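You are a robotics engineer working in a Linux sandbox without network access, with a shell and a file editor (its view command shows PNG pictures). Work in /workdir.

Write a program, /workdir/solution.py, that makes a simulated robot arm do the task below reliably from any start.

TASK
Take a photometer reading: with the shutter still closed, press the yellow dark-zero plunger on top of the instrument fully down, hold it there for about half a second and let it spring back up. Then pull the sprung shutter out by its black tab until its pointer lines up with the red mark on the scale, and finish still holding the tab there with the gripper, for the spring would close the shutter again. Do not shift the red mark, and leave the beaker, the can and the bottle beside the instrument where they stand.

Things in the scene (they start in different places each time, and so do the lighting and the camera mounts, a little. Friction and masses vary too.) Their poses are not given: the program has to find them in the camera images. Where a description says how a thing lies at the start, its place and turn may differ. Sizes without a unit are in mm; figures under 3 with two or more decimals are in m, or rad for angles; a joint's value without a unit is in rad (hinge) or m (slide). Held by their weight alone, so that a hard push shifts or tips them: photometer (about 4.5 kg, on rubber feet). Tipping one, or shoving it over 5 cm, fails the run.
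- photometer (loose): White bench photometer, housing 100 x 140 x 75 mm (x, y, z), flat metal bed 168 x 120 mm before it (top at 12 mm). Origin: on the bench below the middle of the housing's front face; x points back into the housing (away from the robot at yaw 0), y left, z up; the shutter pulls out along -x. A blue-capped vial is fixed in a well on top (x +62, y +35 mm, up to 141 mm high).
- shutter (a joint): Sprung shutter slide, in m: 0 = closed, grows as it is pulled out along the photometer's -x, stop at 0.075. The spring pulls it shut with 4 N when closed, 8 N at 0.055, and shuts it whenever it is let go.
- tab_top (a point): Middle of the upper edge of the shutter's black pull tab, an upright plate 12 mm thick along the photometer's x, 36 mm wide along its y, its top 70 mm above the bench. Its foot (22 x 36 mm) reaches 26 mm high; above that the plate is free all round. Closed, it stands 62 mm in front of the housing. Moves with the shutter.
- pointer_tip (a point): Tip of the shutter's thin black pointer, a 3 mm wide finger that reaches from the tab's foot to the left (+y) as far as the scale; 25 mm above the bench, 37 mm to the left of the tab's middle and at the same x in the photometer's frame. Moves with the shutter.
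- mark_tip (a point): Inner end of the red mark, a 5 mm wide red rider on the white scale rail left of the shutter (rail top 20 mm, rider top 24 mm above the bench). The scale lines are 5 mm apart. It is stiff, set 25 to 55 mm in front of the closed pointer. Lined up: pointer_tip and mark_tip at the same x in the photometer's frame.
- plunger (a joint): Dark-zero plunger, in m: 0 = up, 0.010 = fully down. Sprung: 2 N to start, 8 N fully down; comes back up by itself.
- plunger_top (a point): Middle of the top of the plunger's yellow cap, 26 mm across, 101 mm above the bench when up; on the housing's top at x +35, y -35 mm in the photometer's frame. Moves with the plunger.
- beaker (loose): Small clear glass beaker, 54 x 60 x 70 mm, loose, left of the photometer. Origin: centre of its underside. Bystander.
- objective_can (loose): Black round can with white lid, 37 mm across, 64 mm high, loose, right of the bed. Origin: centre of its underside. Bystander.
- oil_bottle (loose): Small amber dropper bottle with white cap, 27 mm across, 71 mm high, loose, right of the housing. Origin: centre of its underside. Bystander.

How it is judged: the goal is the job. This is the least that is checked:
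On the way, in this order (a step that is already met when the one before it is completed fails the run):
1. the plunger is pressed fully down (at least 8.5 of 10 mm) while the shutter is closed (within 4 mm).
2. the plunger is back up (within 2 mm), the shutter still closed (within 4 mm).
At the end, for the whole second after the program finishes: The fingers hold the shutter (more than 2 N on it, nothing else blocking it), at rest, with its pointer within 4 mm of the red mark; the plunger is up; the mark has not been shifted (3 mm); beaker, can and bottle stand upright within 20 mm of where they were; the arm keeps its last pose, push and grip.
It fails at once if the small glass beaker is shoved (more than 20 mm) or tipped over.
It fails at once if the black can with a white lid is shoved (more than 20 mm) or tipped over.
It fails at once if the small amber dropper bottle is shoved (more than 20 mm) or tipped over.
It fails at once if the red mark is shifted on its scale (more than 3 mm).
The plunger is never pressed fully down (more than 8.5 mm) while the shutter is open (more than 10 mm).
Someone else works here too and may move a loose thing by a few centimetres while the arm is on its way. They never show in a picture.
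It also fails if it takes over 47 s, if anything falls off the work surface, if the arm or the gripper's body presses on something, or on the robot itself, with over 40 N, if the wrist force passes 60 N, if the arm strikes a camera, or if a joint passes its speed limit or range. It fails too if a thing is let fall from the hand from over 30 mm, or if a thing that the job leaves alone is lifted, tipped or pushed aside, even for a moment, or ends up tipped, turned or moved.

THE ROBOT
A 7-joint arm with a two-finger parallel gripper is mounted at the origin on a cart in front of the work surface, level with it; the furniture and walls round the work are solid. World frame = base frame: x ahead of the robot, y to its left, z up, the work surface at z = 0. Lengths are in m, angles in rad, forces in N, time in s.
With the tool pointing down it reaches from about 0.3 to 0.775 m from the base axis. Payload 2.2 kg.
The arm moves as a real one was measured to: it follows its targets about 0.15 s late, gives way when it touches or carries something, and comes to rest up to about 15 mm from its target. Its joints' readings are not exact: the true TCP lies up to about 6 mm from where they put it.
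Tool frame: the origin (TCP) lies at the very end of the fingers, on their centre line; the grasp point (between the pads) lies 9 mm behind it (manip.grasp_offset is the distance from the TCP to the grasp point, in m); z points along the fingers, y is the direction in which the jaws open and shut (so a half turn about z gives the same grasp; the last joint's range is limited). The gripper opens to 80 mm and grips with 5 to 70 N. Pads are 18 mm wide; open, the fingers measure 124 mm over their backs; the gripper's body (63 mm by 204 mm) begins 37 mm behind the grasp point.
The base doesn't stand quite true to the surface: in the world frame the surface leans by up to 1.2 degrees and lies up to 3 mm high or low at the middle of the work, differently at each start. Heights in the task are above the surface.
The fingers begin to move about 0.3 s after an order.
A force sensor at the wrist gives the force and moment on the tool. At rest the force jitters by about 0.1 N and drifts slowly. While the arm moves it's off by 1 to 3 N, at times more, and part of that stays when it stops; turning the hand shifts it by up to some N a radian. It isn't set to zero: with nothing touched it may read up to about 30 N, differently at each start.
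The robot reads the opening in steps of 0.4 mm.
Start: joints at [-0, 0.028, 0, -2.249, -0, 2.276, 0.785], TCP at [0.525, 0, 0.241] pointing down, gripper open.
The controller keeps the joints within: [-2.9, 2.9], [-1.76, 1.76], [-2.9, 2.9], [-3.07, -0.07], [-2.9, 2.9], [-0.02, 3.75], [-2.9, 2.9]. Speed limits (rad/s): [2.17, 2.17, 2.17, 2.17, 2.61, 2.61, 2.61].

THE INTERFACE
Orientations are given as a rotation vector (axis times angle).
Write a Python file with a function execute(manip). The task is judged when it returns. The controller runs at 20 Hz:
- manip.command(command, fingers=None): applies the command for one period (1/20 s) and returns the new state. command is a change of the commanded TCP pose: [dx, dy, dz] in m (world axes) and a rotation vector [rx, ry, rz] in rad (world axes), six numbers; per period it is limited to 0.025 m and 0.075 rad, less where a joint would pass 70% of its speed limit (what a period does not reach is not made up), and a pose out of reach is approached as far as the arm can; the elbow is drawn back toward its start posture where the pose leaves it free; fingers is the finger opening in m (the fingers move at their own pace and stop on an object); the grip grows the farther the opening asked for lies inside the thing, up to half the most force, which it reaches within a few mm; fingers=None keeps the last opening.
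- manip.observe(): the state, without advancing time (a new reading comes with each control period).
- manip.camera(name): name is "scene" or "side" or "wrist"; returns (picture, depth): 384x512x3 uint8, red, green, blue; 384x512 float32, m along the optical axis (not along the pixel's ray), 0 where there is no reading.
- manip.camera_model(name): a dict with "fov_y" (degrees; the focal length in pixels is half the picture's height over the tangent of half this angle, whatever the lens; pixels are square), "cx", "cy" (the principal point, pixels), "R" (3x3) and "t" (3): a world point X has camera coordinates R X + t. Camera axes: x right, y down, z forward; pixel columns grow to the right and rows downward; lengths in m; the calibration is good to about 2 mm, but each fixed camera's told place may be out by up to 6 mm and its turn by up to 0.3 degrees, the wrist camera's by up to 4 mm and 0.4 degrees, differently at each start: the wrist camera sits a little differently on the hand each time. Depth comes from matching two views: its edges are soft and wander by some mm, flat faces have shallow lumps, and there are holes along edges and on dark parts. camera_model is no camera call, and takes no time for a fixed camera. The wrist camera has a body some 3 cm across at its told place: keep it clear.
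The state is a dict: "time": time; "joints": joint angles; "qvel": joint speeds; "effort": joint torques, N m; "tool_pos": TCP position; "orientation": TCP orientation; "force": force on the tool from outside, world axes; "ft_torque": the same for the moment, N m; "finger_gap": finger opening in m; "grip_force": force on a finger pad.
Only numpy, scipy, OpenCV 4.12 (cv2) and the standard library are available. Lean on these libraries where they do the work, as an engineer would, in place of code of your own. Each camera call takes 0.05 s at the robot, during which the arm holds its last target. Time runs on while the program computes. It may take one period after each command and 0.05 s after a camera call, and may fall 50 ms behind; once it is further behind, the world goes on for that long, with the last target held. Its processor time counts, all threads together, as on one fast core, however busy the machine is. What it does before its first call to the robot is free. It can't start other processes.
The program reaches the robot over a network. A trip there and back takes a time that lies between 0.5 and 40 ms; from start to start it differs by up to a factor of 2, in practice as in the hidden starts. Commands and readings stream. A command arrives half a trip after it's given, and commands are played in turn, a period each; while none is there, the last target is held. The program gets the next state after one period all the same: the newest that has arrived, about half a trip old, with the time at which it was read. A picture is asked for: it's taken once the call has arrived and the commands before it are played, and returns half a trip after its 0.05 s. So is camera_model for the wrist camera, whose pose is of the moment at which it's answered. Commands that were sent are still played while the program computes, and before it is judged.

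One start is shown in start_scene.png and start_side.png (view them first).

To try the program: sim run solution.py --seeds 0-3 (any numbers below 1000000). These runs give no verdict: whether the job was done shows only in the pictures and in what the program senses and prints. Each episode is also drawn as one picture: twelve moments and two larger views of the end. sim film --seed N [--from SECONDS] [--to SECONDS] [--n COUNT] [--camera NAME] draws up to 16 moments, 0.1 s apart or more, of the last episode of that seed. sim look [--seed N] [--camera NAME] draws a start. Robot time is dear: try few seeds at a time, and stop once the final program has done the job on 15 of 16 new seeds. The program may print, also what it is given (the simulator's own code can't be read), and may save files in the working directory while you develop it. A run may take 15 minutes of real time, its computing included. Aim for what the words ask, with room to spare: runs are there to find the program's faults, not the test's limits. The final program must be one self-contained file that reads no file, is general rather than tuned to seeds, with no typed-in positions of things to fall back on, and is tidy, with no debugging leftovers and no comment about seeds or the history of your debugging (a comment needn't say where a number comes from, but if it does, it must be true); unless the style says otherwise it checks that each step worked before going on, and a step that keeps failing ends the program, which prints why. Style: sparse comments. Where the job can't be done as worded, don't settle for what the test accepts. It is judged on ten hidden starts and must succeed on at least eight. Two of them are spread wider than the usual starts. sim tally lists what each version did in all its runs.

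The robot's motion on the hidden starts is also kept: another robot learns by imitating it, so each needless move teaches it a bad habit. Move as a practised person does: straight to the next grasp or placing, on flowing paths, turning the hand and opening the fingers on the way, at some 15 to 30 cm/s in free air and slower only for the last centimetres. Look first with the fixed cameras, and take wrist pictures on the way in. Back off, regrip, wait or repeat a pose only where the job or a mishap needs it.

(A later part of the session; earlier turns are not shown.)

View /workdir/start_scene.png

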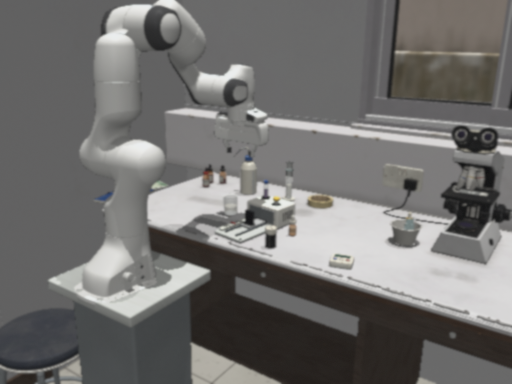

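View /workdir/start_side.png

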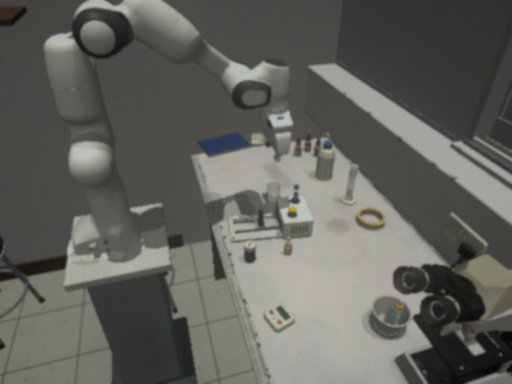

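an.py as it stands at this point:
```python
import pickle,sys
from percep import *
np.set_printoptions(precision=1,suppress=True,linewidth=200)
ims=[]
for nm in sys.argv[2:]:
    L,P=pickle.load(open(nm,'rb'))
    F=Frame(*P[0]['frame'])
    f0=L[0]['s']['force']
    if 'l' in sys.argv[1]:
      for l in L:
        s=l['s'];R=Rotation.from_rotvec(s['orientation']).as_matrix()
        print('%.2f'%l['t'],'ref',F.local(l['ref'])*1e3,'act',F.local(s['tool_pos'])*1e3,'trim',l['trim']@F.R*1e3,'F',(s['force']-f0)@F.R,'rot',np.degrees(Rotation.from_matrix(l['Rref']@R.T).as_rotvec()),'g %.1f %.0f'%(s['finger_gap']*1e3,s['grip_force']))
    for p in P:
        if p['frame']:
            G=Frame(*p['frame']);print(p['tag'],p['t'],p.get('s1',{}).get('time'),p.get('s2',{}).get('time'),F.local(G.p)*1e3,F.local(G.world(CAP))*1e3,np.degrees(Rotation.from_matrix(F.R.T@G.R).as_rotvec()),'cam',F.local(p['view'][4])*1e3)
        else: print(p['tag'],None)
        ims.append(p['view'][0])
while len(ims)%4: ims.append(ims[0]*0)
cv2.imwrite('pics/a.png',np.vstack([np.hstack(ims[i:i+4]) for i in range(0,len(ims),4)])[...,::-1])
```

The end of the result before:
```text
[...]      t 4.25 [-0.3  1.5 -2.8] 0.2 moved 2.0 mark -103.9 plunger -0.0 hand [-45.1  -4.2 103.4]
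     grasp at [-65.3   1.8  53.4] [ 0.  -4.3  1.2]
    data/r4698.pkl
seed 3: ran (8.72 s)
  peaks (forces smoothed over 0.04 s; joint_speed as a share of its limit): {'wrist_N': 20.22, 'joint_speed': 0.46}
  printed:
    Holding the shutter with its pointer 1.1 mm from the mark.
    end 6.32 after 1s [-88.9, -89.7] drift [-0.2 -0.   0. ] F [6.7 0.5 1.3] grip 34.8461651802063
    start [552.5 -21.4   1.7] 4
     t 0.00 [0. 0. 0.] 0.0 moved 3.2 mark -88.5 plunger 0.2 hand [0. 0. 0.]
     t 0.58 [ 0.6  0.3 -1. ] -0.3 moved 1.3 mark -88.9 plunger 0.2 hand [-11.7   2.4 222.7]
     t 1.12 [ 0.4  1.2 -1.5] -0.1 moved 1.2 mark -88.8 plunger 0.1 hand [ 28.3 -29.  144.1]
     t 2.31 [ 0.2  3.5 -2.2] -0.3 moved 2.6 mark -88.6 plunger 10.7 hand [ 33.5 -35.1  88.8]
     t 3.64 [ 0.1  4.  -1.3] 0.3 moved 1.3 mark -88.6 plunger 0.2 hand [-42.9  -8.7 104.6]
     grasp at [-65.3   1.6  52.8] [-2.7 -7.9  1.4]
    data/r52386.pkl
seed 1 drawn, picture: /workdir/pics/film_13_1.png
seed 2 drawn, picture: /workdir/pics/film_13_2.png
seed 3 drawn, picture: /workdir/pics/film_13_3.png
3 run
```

```bash
cd /workdir; python3 an.py l data/r15369.pkl | cut -c1-125; python3 an.py p data/r15369.pkl data/r4698.pkl >/dev/null
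```

View /workdir/pics/film_13_2.png

```text
0.52 ref [-97.7 -42.7 237.6] act [-100.   -42.8  238.7] trim [ 3.4  0.6 -2. ] F [0. 0. 0.] rot [-0.   0.   0.6] g 80.3 0
0.57 ref [-93.3 -42.5 235.4] act [-100.   -42.9  238.7] trim [ 6.7  1.5 -4.1] F [ 0.2 -0.1  0.1] rot [-0.   0.   1.7] g 80.3 
0.62 ref [-86.5 -42.1 232.1] act [-100.   -42.9  238.7] trim [ 9.9  2.5 -6.2] F [ 0.  -0.1  0.4] rot [-0.   0.1  3.4] g 80.3 
0.67 ref [-77.6 -41.6 227.7] act [-99.9 -42.4 238.1] trim [13.2  3.2 -8.1] F [-0.9 -0.4 -0. ] rot [-0.1  0.   5.7] g 80.3 0
0.72 ref [-66.4 -41.  222.2] act [-98.5 -41.2 236.7] trim [14.7  3.1 -8.5] F [-1.2 -0.9 -0.8] rot [-0.1 -0.   8.3] g 80.3 0
0.77 ref [-55.1 -40.4 216.7] act [-94.3 -39.1 234.6] trim [14.8  2.2 -7.9] F [-1.3  0.3 -0.3] rot [-0.1  0.1 10.6] g 80.3 0
0.82 ref [-43.9 -39.8 211.2] act [-86.8 -36.5 231.6] trim [13.6  0.7 -7.3] F [-1.7  0.6 -0.1] rot [-0.2  0.3 12.3] g 80.3 0
0.87 ref [-33.3 -39.2 205.7] act [-76.6 -33.9 227.5] trim [11.1 -1.2 -6.7] F [-1.2  0.9 -0.7] rot [-0.3  0.5 13.5] g 77.6 0
0.92 ref [-15.6 -38.3 195.8] act [-64.9 -31.8 222.4] trim [ 8.  -3.2 -6.1] F [-1.1  1.7 -0.5] rot [-0.5  0.7 16.7] g 73.7 0
1.06 ref [ -0.8 -37.4 186.3] act [-32.5 -33.2 203.5] trim [ 4.5 -3.9 -4.3] F [-0.9  0.4  1.5] rot [-0.5  0.5 14.2] g 59.8 0
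1.11 ref [  5.9 -36.9 181.7] act [-22.8 -35.1 196.1] trim [ 2.6 -3.  -2.3] F [ 1.3  1.1 -1.2] rot [-0.6  0.3 15. ] g 54.7 0
1.16 ref [ 11.7 -36.6 177.9] act [-15.8 -37.  189.3] trim [ 2.4 -1.6 -0.2] F [-0.7 -0.7 -2.8] rot [-0.5  0.2 16.2] g 49.7 0
1.21 ref [ 16.8 -36.2 173. ] act [ -9.5 -38.4 183.8] trim [ 4.5 -0.1 -0.1] F [ 1.2 -0.3 -2.3] rot [-0.4  0.1 16.4] g 45.0 0
1.26 ref [ 21.1 -35.9 166.9] act [ -3.3 -38.3 179.6] trim [5.1 0.9 0.1] F [ 1.2  0.4 -1.1] rot [-0.4  0.1 15.7] g 40.0 0
1.31 ref [ 24.8 -35.6 160.1] act [  3.2 -36.9 176.7] trim [ 5.6  0.9 -0.5] F [0.1 0.6 1.6] rot [-0.4  0.3 14.4] g 34.9 0
1.36 ref [ 27.7 -35.4 153. ] act [  9.8 -34.6 174.5] trim [ 4.1 -0.2 -0.9] F [ 2.2 -0.1  1.3] rot [-0.4  0.4 12.8] g 29.9 0
1.41 ref [ 30.1 -35.2 145.9] act [ 15.7 -32.  171.6] trim [ 2.5 -2.1 -2. ] F [2.9 0.9 0.8] rot [-0.4  0.5 11.2] g 24.8 0
1.46 ref [ 31.9 -35.  138.9] act [ 20.3 -30.  167.3] trim [ 0.9 -4.2 -3. ] F [3.6 2.6 0. ] rot [-0.4  0.4  9.8] g 19.8 0
1.51 ref [ 34.2 -34.8 126.8] act [ 23.  -29.2 161.1] trim [-0.1 -5.9 -3.4] F [2.  2.  1.4] rot [-0.3  0.1  9.5] g 14.7 0
1.66 ref [ 35.9 -33.3 117. ] act [ 24.7 -34.5 134.4] trim [ 2.1 -3.5 -1.2] F [ 1.3  3.2 -1.3] rot [ 0.1 -0.8  5.1] g 1.6 0
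1.71 ref [ 36.3 -32.9 112.9] act [ 25.  -36.8 125.5] trim [ 3.4 -1.7  2.1] F [ 0.   0.3 -2.6] rot [ 0.1 -0.9  4.3] g 0.8 0
1.76 ref [ 36.4 -32.8 110.4] act [ 25.8 -38.4 119.1] trim [ 3.8 -0.5  5.6] F [-0.3 -0.2 -1.4] rot [ 0.1 -1.   3.5] g 0.4 0
1.81 ref [ 36.5 -32.8 107.9] act [ 27.6 -38.3 115. ] trim [4.5 0.9 5.7] F [ 0.8  0.9 -0.1] rot [ 0.1 -1.   2.5] g 0.4 0
1.86 ref [ 36.6 -32.7 105.4] act [ 30.2 -36.3 112.7] trim [4.2 1.3 5.1] F [1.3 1.1 1.3] rot [ 0.  -0.9  1.7] g 0.4 0
1.91 ref [ 36.6 -32.7 102.9] act [ 32.7 -33.4 112.1] trim [3.1 0.2 3.6] F [2.4 1.3 0.3] rot [-0.1 -0.9  1.2] g 0.4 0
1.96 ref [ 36.7 -32.6 100.4] act [ 34.7 -30.9 112.3] trim [ 1.7 -1.6  2. ] F [2.1 1.4 0.1] rot [-0.2 -0.8  0.8] g 0.4 0
2.01 ref [ 36.7 -32.6  97.9] act [ 35.6 -29.1 112.2] trim [ 0.6 -3.3 -0.3] F [1.5 1.5 0.5] rot [-0.2 -0.7  0.6] g 0.4 0
2.06 ref [ 36.7 -32.6  95.4] act [ 35.7 -28.4 111.1] trim [ 0.1 -4.6 -2.4] F [1.1 2.1 0.9] rot [-0.2 -0.8  0.4] g 0.4 0
2.11 ref [ 36.7 -32.6  92.9] act [ 35.5 -29.  108.7] trim [ 0.1 -5.2 -3.7] F [1.3 2.2 0.6] rot [-0.2 -0.8  0.2] g 0.4 0
2.16 ref [ 36.7 -32.6  90.4] act [ 34.9 -30.5 105. ] trim [ 0.4 -4.9 -3.9] F [2.6 1.8 0.1] rot [-0.2 -0.8  0.1] g 0.4 0
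2.21 ref [ 36.7 -32.6  87.9] act [ 34.2 -32.6 100.2] trim [ 0.8 -3.9 -3.2] F [2.9 3.2 1.5] rot [-0.1 -0.8  0.1] g 0.4 1
2.26 ref [ 36.8 -32.6  85.4] act [ 34.1 -33.7  95.4] trim [ 0.8 -3.9 -3.2] F [2.3 4.2 4.5] rot [-0.2 -0.7 -0. ] g 0.4 2
2.31 ref [ 36.8 -32.6  82.9] act [ 34.3 -33.5  91.7] trim [ 0.8 -3.9 -3.2] F [-0.1  1.9  6.7] rot [-0.2 -0.7 -0.1] g 0.4 3
2.36 ref [ 36.8 -32.5  80.4] act [ 34.5 -33.6  90. ] trim [ 0.8 -3.9 -3.2] F [-6.3  3.7 17.9] rot [-0.2 -0.6 -0.1] g 0.4 9
2.41 ref [ 36.8 -32.5  80.4] act [ 34.4 -33.5  90.1] trim [ 0.8 -3.9 -3.2] F [-5.1  2.7 13. ] rot [-0.2 -0.6 -0.1] g 0.4 7
2.46 ref [ 36.8 -32.5  80.4] act [ 34.3 -33.6  90.1] trim [ 0.8 -3.9 -3.2] F [-4.4  3.3 13.1] rot [-0.2 -0.6 -0.1] g 0.4 7
2.51 ref [ 36.8 -32.5  80.4] act [ 34.3 -33.6  90.1] trim [ 0.8 -3.9 -3.2] F [-4.   3.5 13.5] rot [-0.2 -0.6 -0.1] g 0.4 7
2.66 ref [ 36.8 -32.5  80.4] act [ 34.3 -33.6  90. ] trim [ 0.8 -3.9 -3.2] F [-4.   3.4 14. ] rot [-0.2 -0.6 -0.2] g 0.4 7
2.71 ref [ 36.8 -32.5  80.4] act [ 34.3 -33.6  90. ] trim [ 0.8 -3.9 -3.2] F [-4.   3.2 14.3] rot [-0.2 -0.7 -0.2] g 0.4 7
2.76 ref [ 36.8 -32.5  82.9] act [ 34.3 -33.6  90. ] trim [ 0.8 -3.9 -3.2] F [-4.1  3.4 14.6] rot [-0.2 -0.7 -0.2] g 0.4 7
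2.81 ref [ 36.8 -32.5  87.9] act [ 34.3 -33.6  90. ] trim [ 0.8 -3.9 -3.2] F [-4.   3.6 14.8] rot [-0.1 -0.7 -0.2] g 0.4 7
2.86 ref [ 36.8 -32.5  94.4] act [ 34.3 -33.6  90. ] trim [ 0.8 -3.9 -3.2] F [-3.8  3.6 14.6] rot [-0.1 -0.6 -0.2] g 0.4 7
2.91 ref [ 36.8 -32.5 100.9] act [ 34.3 -33.6  90.2] trim [ 0.8 -3.9 -3.2] F [-4.2  3.6 11.2] rot [-0.1 -0.6 -0.2] g 0.4 6
2.96 ref [ 36.8 -32.5 107.4] act [ 34.5 -33.6  90.5] trim [ 0.8 -3.9 -3.2] F [-4.5  3.7  7. ] rot [-0.1 -0.6 -0.3] g 0.4 3
3.01 ref [ 36.8 -32.5 113.9] act [ 34.7 -33.6  91.1] trim [ 0.8 -3.9 -3.2] F [-4.8  3.8  5.8] rot [-0.  -0.5 -0.3] g 0.4 3
3.06 ref [ 36.8 -32.5 120.4] act [ 35.3 -34.   93.1] trim [ 0.8 -3.9 -3.2] F [-3.8  2.6  3.9] rot [-0.  -0.4 -0.4] g 0.4 3
3.11 ref [ 36.8 -32.5 126.9] act [ 36.5 -34.6  96.9] trim [ 0.8 -3.9 -3.2] F [-1.5  1.4  2.3] rot [ 0.  -0.  -0.4] g 0.4 2
3.16 ref [ 34.8 -31.8 132. ] act [ 38.1 -35.4 102. ] trim [-0.6 -2.7  0.4] F [ 2.1  0.3 -0.1] rot [ 0.   0.4 -1. ] g 0.4 0
3.21 ref [ 31.  -30.4 135.6] act [ 40.  -36.3 107.7] trim [-2.7 -1.4  3.5] F [ 2.4  0.2 -2.2] rot [ 0.1  0.9 -2.2] g 0.4 0
3.26 ref [ 25.3 -28.4 137.7] act [ 41.5 -37.3 113.9] trim [-5.4  0.2  6. ] F [ 2.6  1.2 -1.2] rot [ 0.1  1.3 -3.9] g 0.4 0
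3.31 ref [ 17.9 -25.7 138. ] act [ 42.1 -37.7 120.4] trim [-8.9  2.1  6.6] F [ 1.6  1.6 -0.6] rot [ 0.2  1.5 -6.2] g 0.4 0
3.36 ref [  9.  -22.5 136.5] act [ 41.5 -37.2 127.3] trim [-11.6   3.5   4.1] F [1.  0.8 0. ] rot [ 0.1  1.5 -9. ] g 0.4 0
3.41 ref [ -0.9 -18.9 132.6] act [ 38.5 -35.4 133.3] trim [-13.9   4.5   1. ] F [ 3.8 -0.7  1.6] rot [  0.1   1.3 -11.4] g 0.
3.46 ref [ -9.9 -15.6 128.9] act [ 32.4 -32.3 137.3] trim [-15.5   4.9  -2.7] F [3.4 0.1 3.1] rot [ -0.   1. -13.] g 0.8 0
3.51 ref [-18.2 -12.6 125.3] act [ 22.2 -27.7 137.9] trim [-14.2   3.9  -4.3] F [1.1 0.8 3.2] rot [ -0.    0.4 -13.6] g 3.1 0
3.56 ref [-25.6  -9.8 121.9] act [  8.7 -22.1 134.8] trim [-10.8   2.1  -3.5] F [0.4 0.9 0.3] rot [  0.   -0.7 -13.6] g 7.4 0
3.61 ref [-32.3  -7.4 119. ] act [ -5.3 -16.5 129. ] trim [-7.4  0.6 -1.9] F [ 1.4  1.2 -2. ] rot [  0.1  -1.5 -13.2] g 12.0 
3.66 ref [-38.2  -5.2 116.1] act [-17.9 -11.9 122. ] trim [-4.2 -0.8  0.1] F [-0.2  1.8 -2.2] rot [  0.2  -2.  -12.5] g 17.1 
3.71 ref [-43.3  -3.3 111.5] act [-27.8  -8.8 115.5] trim [-0.9 -2.1  2. ] F [-0.5  1.4 -1.5] rot [  0.3  -2.2 -11.7] g 22.1 
3.76 ref [-47.7  -1.7 106. ] act [-34.7  -7.3 111. ] trim [ 2.2 -3.   4.3] F [ 1.2  1.2 -2.1] rot [  0.4  -2.1 -10.7] g 26.8 
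3.81 ref [-54.3   0.9  95.1] act [-39.1  -6.8 108.4] trim [ 5.  -3.2  7.2] F [ 0.4  0.4 -0.9] rot [  0.4  -2.  -10.5] g 31.8 
3.95 ref [-58.7   2.3  84.1] act [-45.3  -6.2 104.5] trim [ 1.9 -1.2  5.4] F [-0.7  0.3 -1.8] rot [ 0.4 -1.4 -6.5] g 46.2 0
4.00 ref [-60.1   2.8  78.5] act [-47.5  -5.1 101.8] trim [-0.6  0.6  2.9] F [ 0.2  0.8 -1.3] rot [ 0.4 -1.3 -5.6] g 51.2 0
4.05 ref [-61.    3.2  73.3] act [-49.5  -3.7  99.3] trim [-2.3  1.7  0.5] F [2.4 1.  1.4] rot [ 0.4 -1.2 -4.9] g 56.3 0
4.10 ref [-61.5   3.4  68.7] act [-52.6  -1.8  95.4] trim [-2.9  1.7 -2. ] F [1.6 0.4 1.3] rot [ 0.3 -1.2 -4.2] g 59.8 0
4.15 ref [-61.9   3.6  64.6] act [-57.3   0.5  89.5] trim [-1.9  1.  -2.7] F [ 1.5 -0.6  1.7] rot [ 0.3 -1.2 -3.5] g 61.3 0
4.20 ref [-62.    3.7  61.1] act [-62.3   3.2  82. ] trim [ 0.3 -0.2 -2.2] F [-0.   0.1  0.4] rot [ 0.3 -1.2 -3. ] g 61.7 0
4.25 ref [-62.1   3.7  58.2] act [-66.4   5.1  74.2] trim [ 3.1 -1.7  0.2] F [-0.5 -0.4 -1. ] rot [ 0.3 -1.1 -2.6] g 62.1 0
4.30 ref [-62.1   3.8  56. ] act [-68.8   6.1  67.1] trim [ 5.7 -3.   3. ] F [ 0.8  0.8 -1.2] rot [ 0.2 -1.  -2.3] g 62.1 0
4.35 ref [-62.1   3.8  54.2] act [-69.1   5.9  61.6] trim [ 7.4 -3.7  5.9] F [ 0.9  0.2 -0.3] rot [ 0.2 -0.9 -2. ] g 62.1 0
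4.40 ref [-62.1   3.8  52.9] act [-68.    4.7  58. ] trim [ 7.5 -3.5  7.9] F [ 0.   1.1 -0.2] rot [ 0.2 -0.6 -1.8] g 62.1 0
4.45 ref [-62.1   3.8  52.1] act [-66.1   3.1  56.6] trim [ 6.8 -2.7  9. ] F [ 0.   0.3 -0.6] rot [ 0.2 -0.4 -1.6] g 62.1 0
4.50 ref [-62.1   3.8  51.6] act [-63.3   1.6  57. ] trim [ 5.5 -1.5  8.9] F [1.  0.5 0. ] rot [ 0.2 -0.2 -1.5] g 62.1 0
4.55 ref [-62.1   3.8  51.2] act [-60.5   0.5  58.6] trim [ 3.5 -0.3  7.5] F [ 2.6 -0.6  0.8] rot [ 0.2  0.1 -1.4] g 62.1 0
4.60 ref [-62.1   3.8  51.1] act [-58.6   0.   59.9] trim [1.5 0.7 5.3] F [ 2.1 -0.5  1.1] rot [ 0.1  0.3 -1.3] g 62.1 0
4.65 ref [-62.1   3.8  51. ] act [-58.1   0.2  60.1] trim [-0.   1.2  3.3] F [ 0.7 -0.3  0.4] rot [ 0.1  0.4 -1.1] g 61.7 0
4.70 ref [-62.1   3.8  50.9] act [-58.6   0.8  59.7] trim [-0.5  1.2  2.1] F [ 1.4 -0.6 -0.1] rot [ 0.1  0.3 -1. ] g 59.4 0
4.75 ref [-62.1   3.8  50.9] act [-59.9   1.7  58.7] trim [-0.3  0.9  1.6] F [1.6 0.2 0.9] rot [ 0.2  0.1 -0.9] g 55.1 0
4.80 ref [-62.1   3.9  50.9] act [-61.9   2.7  57.1] trim [0.5 0.4 1.7] F [0.7 0.4 0.7] rot [ 0.2 -0.1 -0.9] g 50.4 0
4.85 ref [-62.1   3.9  50.9] act [-63.6   3.5  55.5] trim [ 1.9 -0.3  2.3] F [1.1 0.5 0.3] rot [ 0.2 -0.3 -0.8] g 45.4 0
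4.90 ref [-62.1   3.9  50.9] act [-64.6   3.9  54.1] trim [ 3.2 -0.8  3.2] F [ 0.3  0.4 -0.1] rot [ 0.2 -0.4 -0.7] g 40.4 0
4.95 ref [-62.1   3.9  50.9] act [-64.6   5.1  53.6] trim [ 3.2 -0.8  3.2] F [-8.6 -0.5  7. ] rot [ 0.1 -0.4 -0.6] g 35.7 29
5.00 ref [-64.6   3.8  50.9] act [-64.7   5.2  53.6] trim [ 3.2 -0.8  3.2] F [-3.5  2.2  4.2] rot [ 0.1 -0.4 -0.6] g 35.7 35
5.05 ref [-69.6   3.8  50.9] act [-64.7   5.2  53.6] trim [ 3.2 -0.8  3.2] F [-3.4  2.4  3.8] rot [ 0.1 -0.4 -0.6] g 35.7 35
5.10 ref [-74.5   3.7  50.9] act [-64.7   5.2  53.7] trim [ 3.2 -0.8  3.2] F [-3.2  2.6  3.7] rot [ 0.1 -0.4 -0.6] g 35.7 35
5.15 ref [-78.8   3.7  50.9] act [-64.8   5.2  53.6] trim [ 3.2 -0.8  3.2] F [-1.6  2.2  4.3] rot [ 0.1 -0.4 -0.6] g 35.7 35
5.20 ref [-82.5   3.6  50.9] act [-64.9   5.2  53.5] trim [ 3.2 -0.8  3.2] F [1.7 2.5 3.7] rot [ 0.1 -0.4 -0.6] g 35.7 35
5.25 ref [-85.7   3.6  50.9] act [-65.1   5.2  53.4] trim [ 3.2 -0.8  3.2] F [5.  2.7 2.7] rot [ 0.1 -0.3 -0.5] g 35.7 35
5.30 ref [-88.9   3.6  50.9] act [-65.3   5.2  53.4] trim [ 3.2 -0.8  3.2] F [5.8 2.1 4.7] rot [ 0.1  0.  -0.5] g 35.7 35
5.35 ref [-92.3   3.5  50.9] act [-66.6   5.3  53.3] trim [ 3.2 -0.8  3.2] F [5.8 1.7 4.8] rot [ 0.   0.2 -0.5] g 35.7 35
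5.40 ref [-95.7   3.5  50.9] act [-68.8   5.3  53.3] trim [ 3.2 -0.8  3.2] F [5.9 1.8 3.8] rot [ 0.   0.3 -0.5] g 35.7 35
5.45 ref [-98.9   3.5  50.9] act [-71.7   5.3  53.3] trim [ 3.2 -0.8  3.2] F [6.8 1.9 3.8] rot [ 0.   0.3 -0.4] g 35.7 35
5.50 ref [-101.7    3.5   50.9] act [-74.8   5.4  53.3] trim [ 3.2 -0.8  3.2] F [6.2 1.4 4. ] rot [ 0.   0.3 -0.3] g 35.7 35
5.55 ref [-103.9    3.4   50.9] act [-78.1   5.4  53.3] trim [ 3.2 -0.8  3.2] F [7.5 1.  4.2] rot [ 0.   0.3 -0.2] g 35.7 35
5.60 ref [-105.7    3.4   50.9] act [-81.3   5.4  53.3] trim [ 3.2 -0.8  3.2] F [7.1 2.2 2.9] rot [ 0.   0.4 -0.2] g 35.7 35
5.65 ref [-107.1    3.4   50.9] act [-84.4   5.4  53.3] trim [ 3.2 -0.8  3.2] F [7.6 1.4 2.3] rot [ 0.   0.4 -0.2] g 35.7 35
5.70 ref [-108.2    3.4   50.9] act [-87.1   5.4  53.3] trim [ 3.2 -0.8  3.2] F [6.6 1.4 2.2] rot [-0.   0.4 -0.2] g 35.7 35
5.75 ref [-109.     3.4   50.9] act [-89.5   5.4  53.3] trim [ 3.2 -0.8  3.2] F [7.6 2.4 2.2] rot [-0.   0.4 -0.2] g 35.7 35
5.80 ref [-109.7    3.4   50.9] act [-91.4   5.4  53.3] trim [ 3.2 -0.8  3.2] F [7.4 1.2 2.1] rot [-0.   0.5 -0.2] g 35.7 35
5.85 ref [-110.2    3.4   50.9] act [-93.    5.4  53.3] trim [ 3.2 -0.8  3.2] F [7.3 1.2 1.9] rot [-0.   0.5 -0.2] g 35.7 35
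5.90 ref [-110.6    3.4   50.9] act [-94.1   5.4  53.3] trim [ 3.2 -0.8  3.2] F [7.1 1.5 1.8] rot [-0.   0.5 -0.2] g 35.7 35
5.95 ref [-110.9    3.4   50.9] act [-94.9   5.4  53.3] trim [ 3.2 -0.8  3.2] F [7.1 1.5 1.7] rot [-0.   0.5 -0.2] g 35.7 35
6.00 ref [-111.2    3.4   50.9] act [-95.5   5.4  53.3] trim [ 3.2 -0.8  3.2] F [6.8 1.  2.1] rot [-0.   0.5 -0.2] g 35.7 35
6.05 ref [-111.5    3.4   50.9] act [-96.    5.4  53.3] trim [ 3.2 -0.8  3.2] F [7.5 0.9 2.2] rot [-0.1  0.5 -0.2] g 35.7 35
6.10 ref [-111.7    3.4   50.9] act [-96.3   5.4  53.3] trim [ 3.2 -0.8  3.2] F [7.5 1.3 2.1] rot [-0.1  0.5 -0.2] g 35.7 35
6.15 ref [-111.9    3.4   50.9] act [-96.5   5.4  53.3] trim [ 3.2 -0.8  3.2] F [7.7 1.3 1.8] rot [-0.1  0.5 -0.2] g 35.7 35
6.20 ref [-112.     3.4   50.9] act [-96.8   5.4  53.3] trim [ 3.2 -0.8  3.2] F [7.5 1.5 2. ] rot [-0.1  0.5 -0.2] g 35.7 35
6.25 ref [-112.2    3.4   50.9] act [-97.    5.4  53.3] trim [ 3.2 -0.8  3.2] F [7.6 1.5 2.1] rot [-0.1  0.5 -0.2] g 35.7 35
6.30 ref [-112.3    3.3   50.9] act [-97.1   5.4  53.3] trim [ 3.2 -0.8  3.2] F [7.6 1.2 1.7] rot [-0.1  0.5 -0.2] g 35.7 35
6.35 ref [-112.4    3.3   50.9] act [-97.3   5.4  53.3] trim [ 3.2 -0.8  3.2] F [7.4 1.3 1.6] rot [-0.1  0.5 -0.2] g 35.7 35
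6.40 ref [-112.4    3.3   50.9] act [-97.5   5.4  53.3] trim [ 3.2 -0.8  3.2] F [7.5 1.5 2. ] rot [-0.1  0.5 -0.2] g 35.7 35
6.45 ref [-112.5    3.3   50.9] act [-97.6   5.4  53.3] trim [ 3.2 -0.8  3.2] F [7.6 1.3 1.7] rot [-0.1  0.5 -0.2] g 35.7 35
6.59 ref [-112.5    3.3   50.9] act [-97.9   5.4  53.3] trim [ 3.2 -0.8  3.2] F [7.6 1.4 1.7] rot [-0.1  0.6 -0.2] g 35.7 35
6.64 ref [-112.5    3.3   50.9] act [-97.9   5.4  53.3] trim [ 3.2 -0.8  3.2] F [7.6 1.3 1.8] rot [-0.1  0.5 -0.2] g 35.7 35
6.69 ref [-112.5    3.3   50.9] act [-97.9   5.4  53.3] trim [ 3.2 -0.8  3.2] F [7.6 1.4 2. ] rot [-0.1  0.6 -0.2] g 35.7 35
6.74 ref [-112.5    3.3   50.9] act [-98.    5.4  53.3] trim [ 3.2 -0.8  3.2] F [7.6 1.3 1.8] rot [-0.1  0.5 -0.2] g 35.7 35
6.79 ref [-112.5    3.3   50.9] act [-98.    5.4  53.3] trim [ 3.2 -0.8  3.2] F [7.8 1.3 1.8] rot [-0.1  0.5 -0.2] g 35.7 35
6.84 ref [-112.5    3.3   50.9] act [-98.    5.4  53.3] trim [ 3.2 -0.8  3.2] F [7.5 1.4 1.8] rot [-0.1  0.6 -0.2] g 35.7 35
6.89 ref [-112.5    3.3   50.9] act [-98.    5.4  53.3] trim [ 3.2 -0.8  3.2] F [7.6 1.4 1.9] rot [-0.1  0.5 -0.2] g 35.7 35
6.94 ref [-112.5    3.3   50.9] act [-98.    5.4  53.3] trim [ 3.2 -0.8  3.2] F [7.8 1.5 1.8] rot [-0.1  0.5 -0.2] g 35.7 35
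6.99 ref [-112.5    3.3   50.9] act [-98.    5.4  53.3] trim [ 3.2 -0.8  3.2] F [7.7 1.5 1.8] rot [-0.1  0.6 -0.2] g 35.7 35
7.04 ref [-112.5    3.3   50.9] act [-98.    5.4  53.3] trim [ 3.2 -0.8  3.2] F [7.7 1.5 1.8] rot [-0.1  0.5 -0.2] g 35.7 35
7.09 ref [-112.5    3.3   50.9] act [-98.    5.4  53.3] trim [ 3.2 -0.8  3.2] F [7.7 1.5 1.8] rot [-0.1  0.6 -0.2] g 35.7 35
7.14 ref [-112.5    3.3   50.9] act [-98.    5.4  53.3] trim [ 3.2 -0.8  3.2] F [7.7 1.5 1.8] rot [-0.1  0.5 -0.2] g 35.7 35
7.19 ref [-112.5    3.3   50.9] act [-98.    5.4  53.3] trim [ 3.2 -0.8  3.2] F [7.5 1.6 1.9] rot [-0.1  0.6 -0.2] g 35.7 35
7.24 ref [-112.5    3.3   50.9] act [-98.    5.4  53.3] trim [ 3.2 -0.8  3.2] F [7.7 1.5 1.7] rot [-0.1  0.5 -0.2] g 35.7 35
7.29 ref [-112.5    3.3   50.9] act [-98.    5.4  53.3] trim [ 3.2 -0.8  3.2] F [7.7 1.4 1.8] rot [-0.1  0.5 -0.2] g 35.7 35
7.34 ref [-112.5    3.3   50.9] act [-98.    5.4  53.3] trim [ 3.2 -0.8  3.2] F [7.7 1.7 1.8] rot [-0.1  0.5 -0.2] g 35.7 35
7.39 ref [-112.5    3.3   50.9] act [-98.    5.4  53.3] trim [ 3.2 -0.8  3.2] F [7.6 1.5 1.8] rot [-0.1  0.5 -0.2] g 35.7 35
7.44 ref [-112.5    3.3   50.9] act [-98.    5.4  53.3] trim [ 3.2 -0.8  3.2] F [7.6 1.6 1.9] rot [-0.1  0.5 -0.2] g 35.7 35
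7.49 ref [-112.5    3.3   50.9] act [-98.    5.4  53.3] trim [ 3.2 -0.8  3.2] F [7.6 1.6 1.8] rot [-0.1  0.5 -0.2] g 35.7 35
7.54 ref [-112.5    3.3   50.9] act [-98.    5.4  53.3] trim [ 3.2 -0.8  3.2] F [7.6 1.6 1.8] rot [-0.1  0.5 -0.2] g 35.7 35
 0 None None [0. 0. 0.] [ 35. -35. 101.] [0. 0. 0.] cam [-22.7 -66.4 331.9]
 0.9167 None None [ 0.   0.1 -0.2] [ 35.3 -34.6 100.8] [0.  0.  0.5] cam [ 24.2 -42.4 310.7]
 1.5083 None None [ 1.4  2.1 -1.9] [ 36.8 -32.5  99.1] [ 0.  -0.   0.6] cam [ 97.9   4.  244.9]
 2.5083 None None [ 1.7  4.6 -0.2] [ 36.8 -30.3 100.8] [0.  0.  0.2] cam [102.2  12.5 182. ]
 3.8083 None None [1.4 4.5 0.9] [ 36.7 -30.2 101.9] [ 0.  -0.   0.6] cam [ 40.1  16.5 197.4]
 None
 None
```

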